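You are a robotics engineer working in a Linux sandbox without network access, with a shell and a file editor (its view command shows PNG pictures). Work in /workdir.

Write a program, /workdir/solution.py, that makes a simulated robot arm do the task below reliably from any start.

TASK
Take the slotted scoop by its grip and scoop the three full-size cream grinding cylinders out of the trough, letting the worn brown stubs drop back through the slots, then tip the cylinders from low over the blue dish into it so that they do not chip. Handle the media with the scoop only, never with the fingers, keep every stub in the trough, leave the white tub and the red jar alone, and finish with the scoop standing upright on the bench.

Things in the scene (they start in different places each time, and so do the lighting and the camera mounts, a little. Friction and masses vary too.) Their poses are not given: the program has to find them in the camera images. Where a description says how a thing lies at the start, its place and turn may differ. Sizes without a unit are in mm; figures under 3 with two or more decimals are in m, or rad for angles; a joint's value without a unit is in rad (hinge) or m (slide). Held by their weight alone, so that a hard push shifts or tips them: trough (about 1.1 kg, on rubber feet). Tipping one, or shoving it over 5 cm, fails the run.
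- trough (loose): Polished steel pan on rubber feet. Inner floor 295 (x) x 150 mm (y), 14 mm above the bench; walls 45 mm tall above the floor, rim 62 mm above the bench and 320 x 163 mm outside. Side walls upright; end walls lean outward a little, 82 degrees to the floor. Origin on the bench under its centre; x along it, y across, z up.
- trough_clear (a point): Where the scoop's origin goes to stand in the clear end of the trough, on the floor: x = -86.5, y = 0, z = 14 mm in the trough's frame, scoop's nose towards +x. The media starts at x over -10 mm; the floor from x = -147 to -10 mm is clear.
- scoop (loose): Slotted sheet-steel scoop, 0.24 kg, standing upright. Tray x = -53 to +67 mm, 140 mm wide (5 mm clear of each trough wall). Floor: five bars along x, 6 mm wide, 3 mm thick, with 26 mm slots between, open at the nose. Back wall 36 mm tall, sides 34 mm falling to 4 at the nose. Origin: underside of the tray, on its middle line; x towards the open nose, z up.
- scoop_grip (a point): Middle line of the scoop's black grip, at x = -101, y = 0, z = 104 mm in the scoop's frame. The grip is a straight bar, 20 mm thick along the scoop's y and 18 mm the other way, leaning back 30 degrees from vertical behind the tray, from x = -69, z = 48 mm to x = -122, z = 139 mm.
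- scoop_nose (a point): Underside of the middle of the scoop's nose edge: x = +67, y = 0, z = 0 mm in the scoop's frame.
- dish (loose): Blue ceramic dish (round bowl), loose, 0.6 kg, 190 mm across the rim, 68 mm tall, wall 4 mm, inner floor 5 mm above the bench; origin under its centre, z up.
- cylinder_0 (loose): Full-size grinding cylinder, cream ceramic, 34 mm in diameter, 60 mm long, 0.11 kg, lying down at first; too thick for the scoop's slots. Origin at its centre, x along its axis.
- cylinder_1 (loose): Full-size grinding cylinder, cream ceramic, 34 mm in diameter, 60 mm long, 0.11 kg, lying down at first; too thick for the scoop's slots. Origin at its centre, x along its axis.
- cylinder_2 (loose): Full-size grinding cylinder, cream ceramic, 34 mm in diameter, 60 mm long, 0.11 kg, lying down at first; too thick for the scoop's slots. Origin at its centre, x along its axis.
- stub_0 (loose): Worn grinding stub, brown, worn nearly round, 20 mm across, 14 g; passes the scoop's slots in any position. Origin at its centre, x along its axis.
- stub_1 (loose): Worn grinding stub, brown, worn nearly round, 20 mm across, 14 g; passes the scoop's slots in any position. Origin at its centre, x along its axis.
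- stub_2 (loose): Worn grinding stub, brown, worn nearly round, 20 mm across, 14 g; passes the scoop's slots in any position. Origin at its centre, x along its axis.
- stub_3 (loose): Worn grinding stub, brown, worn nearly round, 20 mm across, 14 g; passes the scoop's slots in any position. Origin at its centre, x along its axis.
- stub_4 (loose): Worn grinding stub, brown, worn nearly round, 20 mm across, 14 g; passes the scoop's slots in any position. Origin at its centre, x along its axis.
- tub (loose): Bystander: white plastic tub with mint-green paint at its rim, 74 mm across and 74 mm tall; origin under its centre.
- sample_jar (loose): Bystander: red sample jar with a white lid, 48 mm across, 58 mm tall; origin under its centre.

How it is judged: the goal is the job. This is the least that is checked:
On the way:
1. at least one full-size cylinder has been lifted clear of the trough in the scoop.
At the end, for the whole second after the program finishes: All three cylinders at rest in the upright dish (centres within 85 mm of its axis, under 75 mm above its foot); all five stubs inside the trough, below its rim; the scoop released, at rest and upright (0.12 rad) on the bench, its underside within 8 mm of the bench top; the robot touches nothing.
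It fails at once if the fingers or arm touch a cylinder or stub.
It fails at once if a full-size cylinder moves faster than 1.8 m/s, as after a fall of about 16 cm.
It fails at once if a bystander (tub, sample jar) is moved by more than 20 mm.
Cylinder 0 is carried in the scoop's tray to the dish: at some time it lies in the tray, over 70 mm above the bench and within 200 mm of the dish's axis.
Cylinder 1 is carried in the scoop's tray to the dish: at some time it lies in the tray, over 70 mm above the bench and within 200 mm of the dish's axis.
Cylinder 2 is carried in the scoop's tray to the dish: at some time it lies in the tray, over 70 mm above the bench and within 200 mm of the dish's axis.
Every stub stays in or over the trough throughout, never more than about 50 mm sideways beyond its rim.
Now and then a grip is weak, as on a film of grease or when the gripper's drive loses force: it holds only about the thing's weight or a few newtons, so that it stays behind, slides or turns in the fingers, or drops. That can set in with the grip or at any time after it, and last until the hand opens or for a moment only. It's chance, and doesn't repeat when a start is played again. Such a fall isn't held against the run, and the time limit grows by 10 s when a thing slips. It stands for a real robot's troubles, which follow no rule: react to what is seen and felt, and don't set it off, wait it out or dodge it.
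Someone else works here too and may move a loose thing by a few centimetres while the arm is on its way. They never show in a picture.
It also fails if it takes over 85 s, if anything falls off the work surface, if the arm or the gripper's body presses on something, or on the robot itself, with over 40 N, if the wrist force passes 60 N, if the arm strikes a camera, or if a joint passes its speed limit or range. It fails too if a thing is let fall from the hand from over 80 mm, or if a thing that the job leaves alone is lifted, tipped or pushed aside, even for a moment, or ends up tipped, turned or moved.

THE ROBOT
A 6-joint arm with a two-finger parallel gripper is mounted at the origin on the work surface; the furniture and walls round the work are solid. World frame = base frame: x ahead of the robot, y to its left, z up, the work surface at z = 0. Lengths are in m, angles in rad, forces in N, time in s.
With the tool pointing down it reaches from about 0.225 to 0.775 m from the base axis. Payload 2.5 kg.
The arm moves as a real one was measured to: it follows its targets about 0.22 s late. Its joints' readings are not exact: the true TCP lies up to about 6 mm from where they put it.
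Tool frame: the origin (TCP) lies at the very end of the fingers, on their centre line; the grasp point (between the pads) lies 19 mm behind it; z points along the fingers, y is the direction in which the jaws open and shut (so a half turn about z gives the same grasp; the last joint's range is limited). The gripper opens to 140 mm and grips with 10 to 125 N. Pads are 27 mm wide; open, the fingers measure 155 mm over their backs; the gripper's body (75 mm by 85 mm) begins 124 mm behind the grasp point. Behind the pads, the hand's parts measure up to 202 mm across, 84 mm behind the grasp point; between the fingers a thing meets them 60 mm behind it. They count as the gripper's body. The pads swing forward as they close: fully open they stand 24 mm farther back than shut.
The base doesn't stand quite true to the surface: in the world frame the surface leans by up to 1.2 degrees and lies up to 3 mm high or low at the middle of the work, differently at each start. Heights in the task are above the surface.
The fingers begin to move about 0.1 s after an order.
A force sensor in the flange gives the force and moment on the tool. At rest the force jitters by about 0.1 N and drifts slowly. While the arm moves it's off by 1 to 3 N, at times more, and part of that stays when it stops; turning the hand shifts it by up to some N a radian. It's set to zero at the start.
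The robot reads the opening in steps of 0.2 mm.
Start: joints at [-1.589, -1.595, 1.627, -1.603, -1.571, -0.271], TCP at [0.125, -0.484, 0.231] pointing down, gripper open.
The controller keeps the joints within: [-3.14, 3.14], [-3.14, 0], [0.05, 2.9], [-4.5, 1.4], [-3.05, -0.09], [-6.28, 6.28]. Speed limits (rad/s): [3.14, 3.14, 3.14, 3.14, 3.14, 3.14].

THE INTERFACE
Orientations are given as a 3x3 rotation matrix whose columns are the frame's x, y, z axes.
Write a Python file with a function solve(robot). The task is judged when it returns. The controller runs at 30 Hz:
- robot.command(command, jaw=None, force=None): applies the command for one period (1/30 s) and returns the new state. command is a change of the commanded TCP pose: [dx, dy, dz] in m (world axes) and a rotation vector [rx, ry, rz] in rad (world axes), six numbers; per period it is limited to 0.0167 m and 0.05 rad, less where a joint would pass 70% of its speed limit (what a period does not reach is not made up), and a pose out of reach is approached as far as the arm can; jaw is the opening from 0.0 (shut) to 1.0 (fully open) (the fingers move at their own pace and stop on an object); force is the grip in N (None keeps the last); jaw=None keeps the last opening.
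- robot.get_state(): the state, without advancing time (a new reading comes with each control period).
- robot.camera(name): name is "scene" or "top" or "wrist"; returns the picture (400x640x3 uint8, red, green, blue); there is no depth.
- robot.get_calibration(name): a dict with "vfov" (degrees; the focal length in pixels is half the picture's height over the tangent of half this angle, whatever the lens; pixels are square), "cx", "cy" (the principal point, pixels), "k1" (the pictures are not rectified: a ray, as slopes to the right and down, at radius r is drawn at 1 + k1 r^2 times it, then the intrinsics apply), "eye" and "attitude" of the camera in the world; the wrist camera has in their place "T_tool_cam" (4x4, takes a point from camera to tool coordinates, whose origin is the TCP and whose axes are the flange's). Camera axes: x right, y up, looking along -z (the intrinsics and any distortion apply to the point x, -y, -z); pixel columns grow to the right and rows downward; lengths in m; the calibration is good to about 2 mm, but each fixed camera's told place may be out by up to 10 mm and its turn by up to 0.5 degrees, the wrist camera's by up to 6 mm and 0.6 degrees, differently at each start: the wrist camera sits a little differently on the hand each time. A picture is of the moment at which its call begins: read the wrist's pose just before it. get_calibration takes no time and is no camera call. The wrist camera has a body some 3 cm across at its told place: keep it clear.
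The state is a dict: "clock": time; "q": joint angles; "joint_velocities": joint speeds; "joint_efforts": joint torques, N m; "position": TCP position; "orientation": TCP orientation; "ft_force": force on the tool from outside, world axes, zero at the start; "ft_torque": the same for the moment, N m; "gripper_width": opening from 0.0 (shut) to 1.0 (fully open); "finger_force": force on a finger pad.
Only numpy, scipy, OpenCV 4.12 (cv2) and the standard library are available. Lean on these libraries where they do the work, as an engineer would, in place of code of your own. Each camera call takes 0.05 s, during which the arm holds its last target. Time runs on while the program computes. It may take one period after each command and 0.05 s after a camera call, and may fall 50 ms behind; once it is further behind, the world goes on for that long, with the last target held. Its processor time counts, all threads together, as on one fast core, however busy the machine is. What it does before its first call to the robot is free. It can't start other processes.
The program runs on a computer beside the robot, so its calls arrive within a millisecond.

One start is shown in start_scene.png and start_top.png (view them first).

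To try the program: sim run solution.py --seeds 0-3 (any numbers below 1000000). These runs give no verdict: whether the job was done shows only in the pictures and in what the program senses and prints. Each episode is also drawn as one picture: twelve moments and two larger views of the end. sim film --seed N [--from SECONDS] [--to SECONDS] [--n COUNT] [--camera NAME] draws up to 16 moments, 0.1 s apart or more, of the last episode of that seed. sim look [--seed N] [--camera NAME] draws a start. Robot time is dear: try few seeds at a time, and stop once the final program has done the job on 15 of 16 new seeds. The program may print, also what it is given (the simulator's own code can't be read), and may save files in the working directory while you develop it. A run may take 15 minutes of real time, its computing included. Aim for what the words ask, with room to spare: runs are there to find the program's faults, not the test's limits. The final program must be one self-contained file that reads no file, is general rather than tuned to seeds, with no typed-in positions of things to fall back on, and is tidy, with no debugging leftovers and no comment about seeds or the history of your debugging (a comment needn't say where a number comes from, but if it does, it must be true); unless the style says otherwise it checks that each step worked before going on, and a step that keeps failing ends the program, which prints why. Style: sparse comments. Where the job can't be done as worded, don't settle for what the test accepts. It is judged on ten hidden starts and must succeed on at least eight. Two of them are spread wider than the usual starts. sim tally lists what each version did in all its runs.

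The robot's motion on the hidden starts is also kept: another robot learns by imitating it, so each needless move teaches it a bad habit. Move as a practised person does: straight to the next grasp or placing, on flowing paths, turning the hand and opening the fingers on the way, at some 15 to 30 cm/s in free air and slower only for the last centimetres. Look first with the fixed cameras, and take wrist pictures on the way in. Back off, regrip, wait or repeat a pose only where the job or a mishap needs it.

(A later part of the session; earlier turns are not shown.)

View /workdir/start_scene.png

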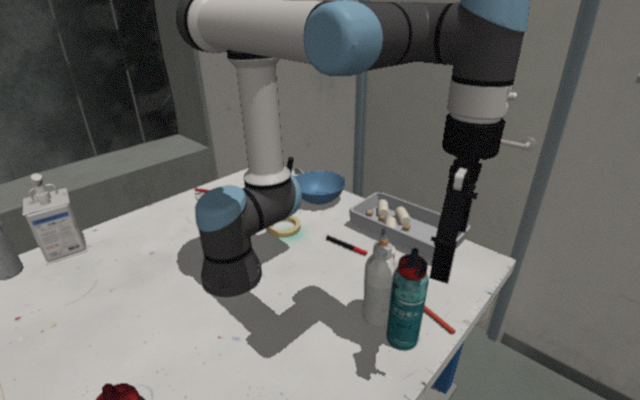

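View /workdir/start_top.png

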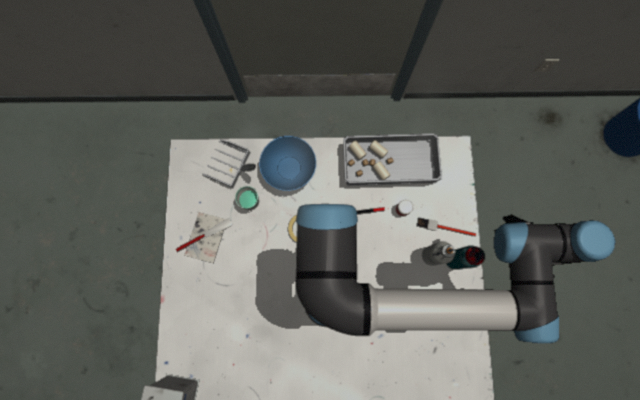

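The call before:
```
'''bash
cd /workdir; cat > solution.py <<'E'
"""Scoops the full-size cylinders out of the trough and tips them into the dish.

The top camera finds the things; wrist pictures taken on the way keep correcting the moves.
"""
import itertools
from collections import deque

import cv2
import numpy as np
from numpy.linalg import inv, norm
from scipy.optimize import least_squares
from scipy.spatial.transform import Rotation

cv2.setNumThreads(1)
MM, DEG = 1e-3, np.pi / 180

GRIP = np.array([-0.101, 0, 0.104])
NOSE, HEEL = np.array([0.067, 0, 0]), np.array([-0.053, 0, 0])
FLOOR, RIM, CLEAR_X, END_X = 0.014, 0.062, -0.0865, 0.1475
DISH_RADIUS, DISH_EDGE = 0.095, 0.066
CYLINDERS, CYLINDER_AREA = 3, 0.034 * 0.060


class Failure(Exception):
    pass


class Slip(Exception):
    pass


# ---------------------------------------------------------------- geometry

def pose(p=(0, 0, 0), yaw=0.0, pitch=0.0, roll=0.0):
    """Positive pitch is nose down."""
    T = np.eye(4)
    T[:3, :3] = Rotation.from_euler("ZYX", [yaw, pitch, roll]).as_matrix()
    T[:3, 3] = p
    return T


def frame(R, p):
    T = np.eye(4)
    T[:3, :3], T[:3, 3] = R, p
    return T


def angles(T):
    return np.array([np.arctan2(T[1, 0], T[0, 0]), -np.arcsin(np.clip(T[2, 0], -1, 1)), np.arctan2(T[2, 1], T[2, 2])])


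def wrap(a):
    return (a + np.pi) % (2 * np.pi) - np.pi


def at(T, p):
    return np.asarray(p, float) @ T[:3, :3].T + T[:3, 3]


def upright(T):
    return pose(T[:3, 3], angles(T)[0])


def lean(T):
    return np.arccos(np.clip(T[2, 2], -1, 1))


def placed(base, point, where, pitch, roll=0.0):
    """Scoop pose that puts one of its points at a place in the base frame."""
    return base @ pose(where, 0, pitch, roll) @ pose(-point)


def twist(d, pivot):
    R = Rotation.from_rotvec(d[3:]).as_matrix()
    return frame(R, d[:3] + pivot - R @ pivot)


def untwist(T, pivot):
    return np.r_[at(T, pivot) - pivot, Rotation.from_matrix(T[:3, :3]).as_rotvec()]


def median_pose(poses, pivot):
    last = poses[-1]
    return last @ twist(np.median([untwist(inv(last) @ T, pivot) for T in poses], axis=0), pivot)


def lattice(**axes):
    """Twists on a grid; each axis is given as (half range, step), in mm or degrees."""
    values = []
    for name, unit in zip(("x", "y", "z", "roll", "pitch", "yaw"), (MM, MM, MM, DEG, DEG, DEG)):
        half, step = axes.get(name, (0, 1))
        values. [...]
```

```text
[   3.   366.3 -373.4   73.9   27.9  414.5   50.5   60.2   39.3  349.5  -12.8   54.2    0.2]
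[  62.   479.  -146.6   98.5   46.4  517.4  400.3  121.5   56.2  521.2  468.   100.     0.9]
[  32.5  433.5 -275.3   86.9   34.7  459.7  313.6   89.8   48.   455.2  154.1  100.     0.4]
s2_ 5.8: 0,-2,-1 p-0.1 s0.34 g0.07 n0.00 44ms | 6.2: 0,-3,-1 p-0.1 s0.38 g0.07 n0.00 43ms | 6.5: 0,-3,-1 p-0.0 s0.42 g0.08 n0.00 10ms | 6.9: 0,-3,-1 p0.0 s0.45 g0.08 n0.00 10ms | 7.3: 1,-3,-1 p0.1 s0.44 g0.09 n0.60 10ms | 8.2: 3,-3,-1 p0.4 s0.35 g0.08 n0.33 43ms | 8.5: 3,-3,-1 p0.7 s0.33 g0.08 n0.00 39ms | 9.8: 3,-3,-1 p0.7 s0.37 g0.08 n0.00 11ms | 11.8: 4,-3,-0 p0.9 s0.35 g0.08 n0.00 10ms | 12.2: 4,-3,1 p1.0 s0.35 g0.08 n0.00 11ms | 12.6: 4,-3,1 p1.1 s0.36 g0.08 n0.00 10ms | 12.9: 5,-3,1 p1.2 s0.36 g0.08 n0.44 11ms | 13.3: 5,-3,2 p1.2 s0.38 g0.08 n0.75 11ms | 13.7: 5,-3,2 p1.2 s0.38 g0.07 n0.65 10ms | 14.0: 5,-3,2 p1.3 s0.38 g0.08 n1.34 10ms | 14.4: 5,-3,2 p1.4 s0.38 g0.10 n2.25 10ms | 14.8: 5,-3,2 p1.4 s0.41 g0.13 n3.07 11ms | 15.4: 5,-3,2 p1.1 s0.39 g0.12 n3.35 11ms | 15.8: 5,-3,2 p0.9 s0.37 g0.14 n3.35 STUB 11ms | 16.2: 4,-2,2 p0.9 s0.38 g0.17 n3.41 STUB 11ms | 16.5: 4,-2,1 p0.9 s0.42 g0.20 n3.34 STUB 12ms | 16.9: 4,-3,1 p1.0 s0.49 g0.20 n3.29 STUB 12ms | 17.2: 3,-3,0 p1.1 s0.46 g0.19 n3.28 12ms | 17.6: 3,-3,0 p1.2 s0.46 g0.18 n3.31 12ms | 18.0: 3,-2,0 p1.2 s0.47 g0.16 n3.30 12ms | 18.4: 4,-2,0 p1.3 s0.48 g0.16 n3.26 11ms | 18.7: 4,-2,1 p1.5 s0.47 g0.16 n3.26 11ms | 19.4: 4,-2,1 p1.6 s0.44 g0.15 n3.28 10ms | 19.7: 4,-2,1 p1.7 s0.42 g0.17 n3.22 12ms | 20.1: 4,-2,1 p1.8 s0.45 g0.14 n3.23 11ms | 20.4: 4,-2,2 p1.8 s0.42 g0.13 n3.19 12ms | 20.8: 4,-2,2 p1.8 s0.39 g0.06 n3.17 10ms | 21.2: 4,-2,2 p1.8 s0.39 g0.05 n1.48 12ms | 21.6: 3,-2,1 p1.8 s0.42 g0.06 n0.33 11ms | 22.1: 3,-2,1 p1.8 s0.42 g0.06 n0.35 12ms | 22.5: 3,-2,1 p1.6 s0.44 g0.06 n0.37 10ms | 22.9: 3,-2,1 p1.6 s0.40 g0.05 n0.37 11ms | 23.2: 3,-2,1 p1.7 s0.44 g0.06 n0.92 10ms | 23.6: 4,-2,1 p1.8 s0.45 g0.07 n0.00 10ms | 24.0: 4,-2,1 p2.0 s0.43 g0.07 n0.00 11ms | 24.3: 4,-2,1 p2.1 s0.44 g0.07 n0.00 11ms | 24.7: 4,-2,1 p2.4 s0.41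 g0.07 n0.00 12ms
s20 4.4: -2,-1,1 p0.1 s0.33 g0.32 n0.00 53ms | 4.8: -2,-1,1 p0.1 s0.34 g0.30 n0.00 37ms | 5.2: -2,-1,1 p0.2 s0.44 g0.20 n0.00 11ms | 5.6: -2,-1,2 p0.3 s0.43 g0.17 n0.00 11ms | 6.0: -2,-1,2 p0.4 s0.43 g0.24 n0.00 13ms | 6.4: -2,-1,2 p0.7 s0.41 g0.18 n1.28 12ms | 6.8: -1,-1,2 p0.7 s0.44 g0.16 n1.30 16ms | 7.1: -1,-1,2 p0.7 s0.36 g0.33 n0.16 55ms | 7.4: -1,-1,2 p0.7 s0.36 g0.33 n0.00 14ms | 7.7: -1,-1,2 p0.8 s0.38 g0.33 n0.00 14ms | 8.7: -1,-1,2 p0.8 s0.37 g0.31 n0.00 17ms | 9.1: -0,-1,3 p0.8 s0.38 g0.29 n0.00 14ms | 9.5: -0,-1,3 p0.8 s0.37 g0.22 n0.31 10ms | 9.9: -1,-1,3 p0.9 s0.37 g0.23 n1.64 11ms | 10.3: -1,-1,3 p1.0 s0.36 g0.26 n2.02 11ms | 10.7: -1,-1,3 p1.0 s0.35 g0.26 n2.43 11ms | 11.2: -1,-1,3 p1.1 s0.33 g0.26 n2.88 11ms | 11.6: -1,-1,3 p1.2 s0.32 g0.27 n3.20 12ms | 12.0: -1,-1,3 p1.2 s0.34 g0.29 n3.32 STUB 13ms | 12.4: -1,-1,3 p1.2 s0.39 g0.30 n3.33 STUB 14ms | 12.8: -1,-1,3 p1.2 s0.41 g0.19 n3.32 12ms | 13.2: -1,-1,2 p1.2 s0.34 g0.16 n3.30 12ms | 13.7: -1,-2,2 p1.4 s0.36 g0.13 n3.36 14ms | 14.1: -0,-2,2 p1.6 s0.33 g0.13 n3.29 14ms | 14.5: -0,-2,3 p1.9 s0.36 g0.17 n3.22 12ms | 14.9: -0,-2,3 p2.0 s0.34 g0.23 n3.21 14ms | 15.3: -0,-2,4 p2.0 s0.39 g0.35 n3.21 12ms | 15.7: -0,-2,4 p2.0 s0.41 g0.17 n3.12 13ms | 16.1: -0,-2,4 p2.0 s0.38 g0.35 n3.18 15ms | 16.5: -0,-1,4 p2.0 s0.39 g0.20 n3.06 14ms | 16.9: -1,-1,4 p2.0 s0.40 g0.20 n1.58 15ms | 17.3: -1,-1,3 p2.1 s0.43 g0.19 n1.12 12ms | 17.6: -2,-1,3 p2.1 s0.44 g0.20 n1.04 13ms | 18.0: -2,-1,2 p2.0 s0.43 g0.20 n0.99 12ms | 18.4: -2,-1,2 p2.0 s0.41 g0.21 n0.71 14ms | 18.8: -2,-1,3 p2.0 s0.44 g0.20 n0.61 12ms | 19.1: -2,-1,3 p2.0 s0.45 g0.19 n0.00 12ms | 19.5: -2,-1,3 p2.3 s0.47 g0.20 n0.00 14ms | 19.9: -2,-1,3 p2.6 s0.44 g0.19 n0.00 13ms
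s8 5.2: -1,1,1 p0.3 s0.31 g0.06 n0.00 39ms | 5.6: -1,1,1 p0.3 s0.35 g0.06 n0.45 40ms | 6.0: -1,1,1 p0.4 s0.32 g0.06 n0.54 11ms | 6.4: -1,1,1 p0.6 s0.32 g0.06 n1.11 12ms | 6.8: -1,1,2 p0.8 s0.32 g0.06 n0.95 11ms | 7.2: -1,1,2 p1.0 s0.51 g0.09 n0.00 11ms | 7.6: -1,1,2 p1.1 s0.45 g0.06 n0.16 11ms | 8.0: -1,1,3 p1.2 s0.38 g0.07 n2.42 11ms | 8.4: -1,1,3 p1.3 s0.33 g0.06 n0.55 11ms | 8.8: -1,1,3 p1.5 s0.31 g0.05 n0.68 10ms | 9.1: -1,1,3 p1.6 s0.26 g0.03 n0.00 33ms | 9.4: -1,1,3 p1.6 s0.29 g0.03 n0.00 10ms | 9.8: -0,1,3 p1.6 s0.33 g0.03 n0.00 8ms | 10.8: -0,1,3 p1.6 s0.28 g0.03 n0.00 28ms | 11.3: 1,1,3 p1.7 s0.30 g0.03 n0.00 8ms | 11.7: 1,1,4 p1.8 s0.30 g0.03 n0.00 7ms | 12.1: 1,1,4 p2.0 s0.30 g0.04 n0.85 8ms | 12.5: 1,1,4 p2.2 s0.31 g0.06 n0.56 STUB 8ms | 12.9: 1,1,4 p2.3 s0.31 g0.06 n1.15 STUB 8ms | 13.3: 0,1,4 p2.3 s0.29 g0.06 n1.84 STUB 8ms | 13.7: 0,1,4 p2.2 s0.29 g0.06 n2.31 7ms | 14.2: 0,1,4 p2.2 s0.33 g0.06 n2.29 STUB 8ms | 14.6: -0,1,4 p2.2 s0.38 g0.07 n0.91 STUB 8ms | 15.0: -1,1,3 p2.3 s0.43 g0.15 n0.79 STUB 11ms | 15.4: -1,1,2 p2.5 s0.40 g0.07 n0.73 39ms | 15.8: -3,1,-0 p5.6 s0.41 g0.07 n1.94 9ms | 16.2: -3,1,-0 p5.7 s0.42 g0.08 n1.72 11ms | 16.6: -3,1,0 p5.8 s0.45 g0.07 n1.41 10ms | 17.0: -3,1,0 p6.0 s0.44 g0.09 n1.92 11ms | 17.4: -3,1,1 p6.1 s0.40 g0.05 n3.36 10ms | 17.8: -3,1,2 p6.1 s0.41 g0.05 n1.69 7ms | 18.2: -3,1,2 p6.3 s0.44 g0.06 n1.21 11ms | 18.6: -3,1,2 p6.5 s0.44 g0.07 n0.91 12ms | 19.0: -3,1,2 p6.6 s0.45 g0.08 n1.13 11ms | 19.4: -3,1,2 p6.6 s0.46 g0.03 n2.03 10ms | 19.8: -3,1,2 p6.7 s0.47 g0.05 n0.71 10ms | 20.2: -3,1,2 p6.8 s0.50 g0.06 n1.19 9ms | 20.6: -3,1,1 p7.3 s0.42 g0.13 n0.19 11ms | 21.0: -3,1,1 p7.5 s0.38 g0.05 n1.34 36ms | 21.4: -3,1,1 p7.7 s0.38 g0.05 n0.96 40ms | 21.8: -3,1,1 p7.7 s0.38 g0.06 n0.81 DOUBT 7ms | 22.1: -2,1,1 p7.7 s0.35 g0.05 n0.00 47ms
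s14 4.9: -0,-2,6 p2.9 s0.38 g0.24 n0.00 27ms | 5.3: -0,-2,5 p3.0 s0.46 g0.28 n0.00 27ms | 5.7: -0,-2,5 p2.9 s0.42 g0.29 n0.00 9ms | 6.1: -1,-2,5 p2.9 s0.41 g0.32 n0.00 7ms | 6.5: -1,-2,5 p2.9 s0.42 g0.30 n0.00 7ms | 6.9: -1,-2,5 p2.9 s0.49 g0.33 n0.00 8ms | 7.3: -1,-2,5 p2.8 s0.38 g0.33 n0.00 7ms | 7.7: -1,-2,5 p2.7 s0.34 g0.39 n0.00 33ms | 8.1: -1,-2,5 p2.7 s0.34 g0.38 n1.02 28ms | 8.4: -1,-2,5 p2.6 s0.35 g0.40 n0.56 8ms | 8.8: -1,-2,4 p2.5 s0.33 g0.31 n0.34 28ms | 9.1: -1,-2,4 p2.4 s0.31 g0.29 n0.00 8ms | 9.4: -1,-2,4 p2.3 s0.31 g0.29 n0.00 7ms | 10.3: -1,-2,4 p2.3 s0.28 g0.28 n0.00 30ms | 10.7: -1,-2,4 p2.2 s0.28 g0.28 n0.00 30ms | 11.1: -1,-2,4 p2.2 s0.29 g0.29 n0.20 8ms | 11.5: -1,-2,4 p2.2 s0.29 g0.34 n0.71 11ms | 11.9: -1,-2,4 p2.2 s0.27 g0.35 n0.89 8ms | 12.4: -1,-2,3 p2.2 s0.27 g0.34 n1.28 8ms | 12.8: -1,-2,3 p2.2 s0.26 g0.32 n2.47 7ms | 13.2: -2,-2,3 p2.1 s0.24 g0.32 n3.24 8ms | 13.6: -2,-2,3 p2.0 s0.28 g0.28 n3.30 8ms | 14.0: -2,-2,2 p2.0 s0.42 g0.25 n3.31 STUB 9ms | 14.4: -2,-2,2 p2.0 s0.46 g0.27 n3.36 7ms | 14.9: -3,-2,2 p1.7 s0.45 g0.24 n3.38 8ms | 15.3: -3,-2,2 p1.7 s0.46 g0.25 n3.34 8ms | 15.7: -3,-2,2 p1.6 s0.38 g0.19 n3.35 7ms | 16.1: -3,-2,2 p1.6 s0.38 g0.22 n3.30 12ms | 16.5: -3,-2,2 p1.5 s0.40 g0.21 n3.30 9ms | 16.9: -3,-2,2 p1.5 s0.40 g0.30 n3.24 7ms | 17.3: -3,-2,2 p1.5 s0.33 g0.42 n3.19 26ms | 17.7: -3,-2,2 p1.5 s0.42 g0.25 n1.12 8ms | 18.1: -4,-2,1 p1.5 s0.49 g0.25 n1.04 8ms | 18.5: -4,-2,1 p1.5 s0.49 g0.24 n0.90 8ms | 18.9: -4,-2,1 p1.3 s0.49 g0.24 n0.91 8ms | 19.3: -4,-2,1 p1.3 s0.48 g0.28 n0.93 8ms | 19.7: -4,-2,1 p1.5 s0.43 g0.38 n1.20 9ms | 20.1: -4,-2,1 p1.6 s0.48 g0.28 n0.38 8ms | 20.5: -3,-2,1 p2.1 s0.41 g0.30 n0.00 30ms | 20.9: -3,-1,2 p2.4 s0.43 g0.26 n0.00 9ms | 21.3: -2,-1,3 p2.8 s0.44 g0.31 n0.00 9ms | 21.7: -2,-1,3 p2.9 s0.40 g0.32 n0.00 7ms
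s23 4.4: 1,-2,-0 p0.2 s0.43 g0.10 n0.00 28ms | 4.8: 1,-2,-4 p0.7 s0.40 g0.10 n0.00 29ms | 5.2: 1,-2,-4 p0.7 s0.40 g0.12 n0.00 DOUBT 28ms | SLIP
```

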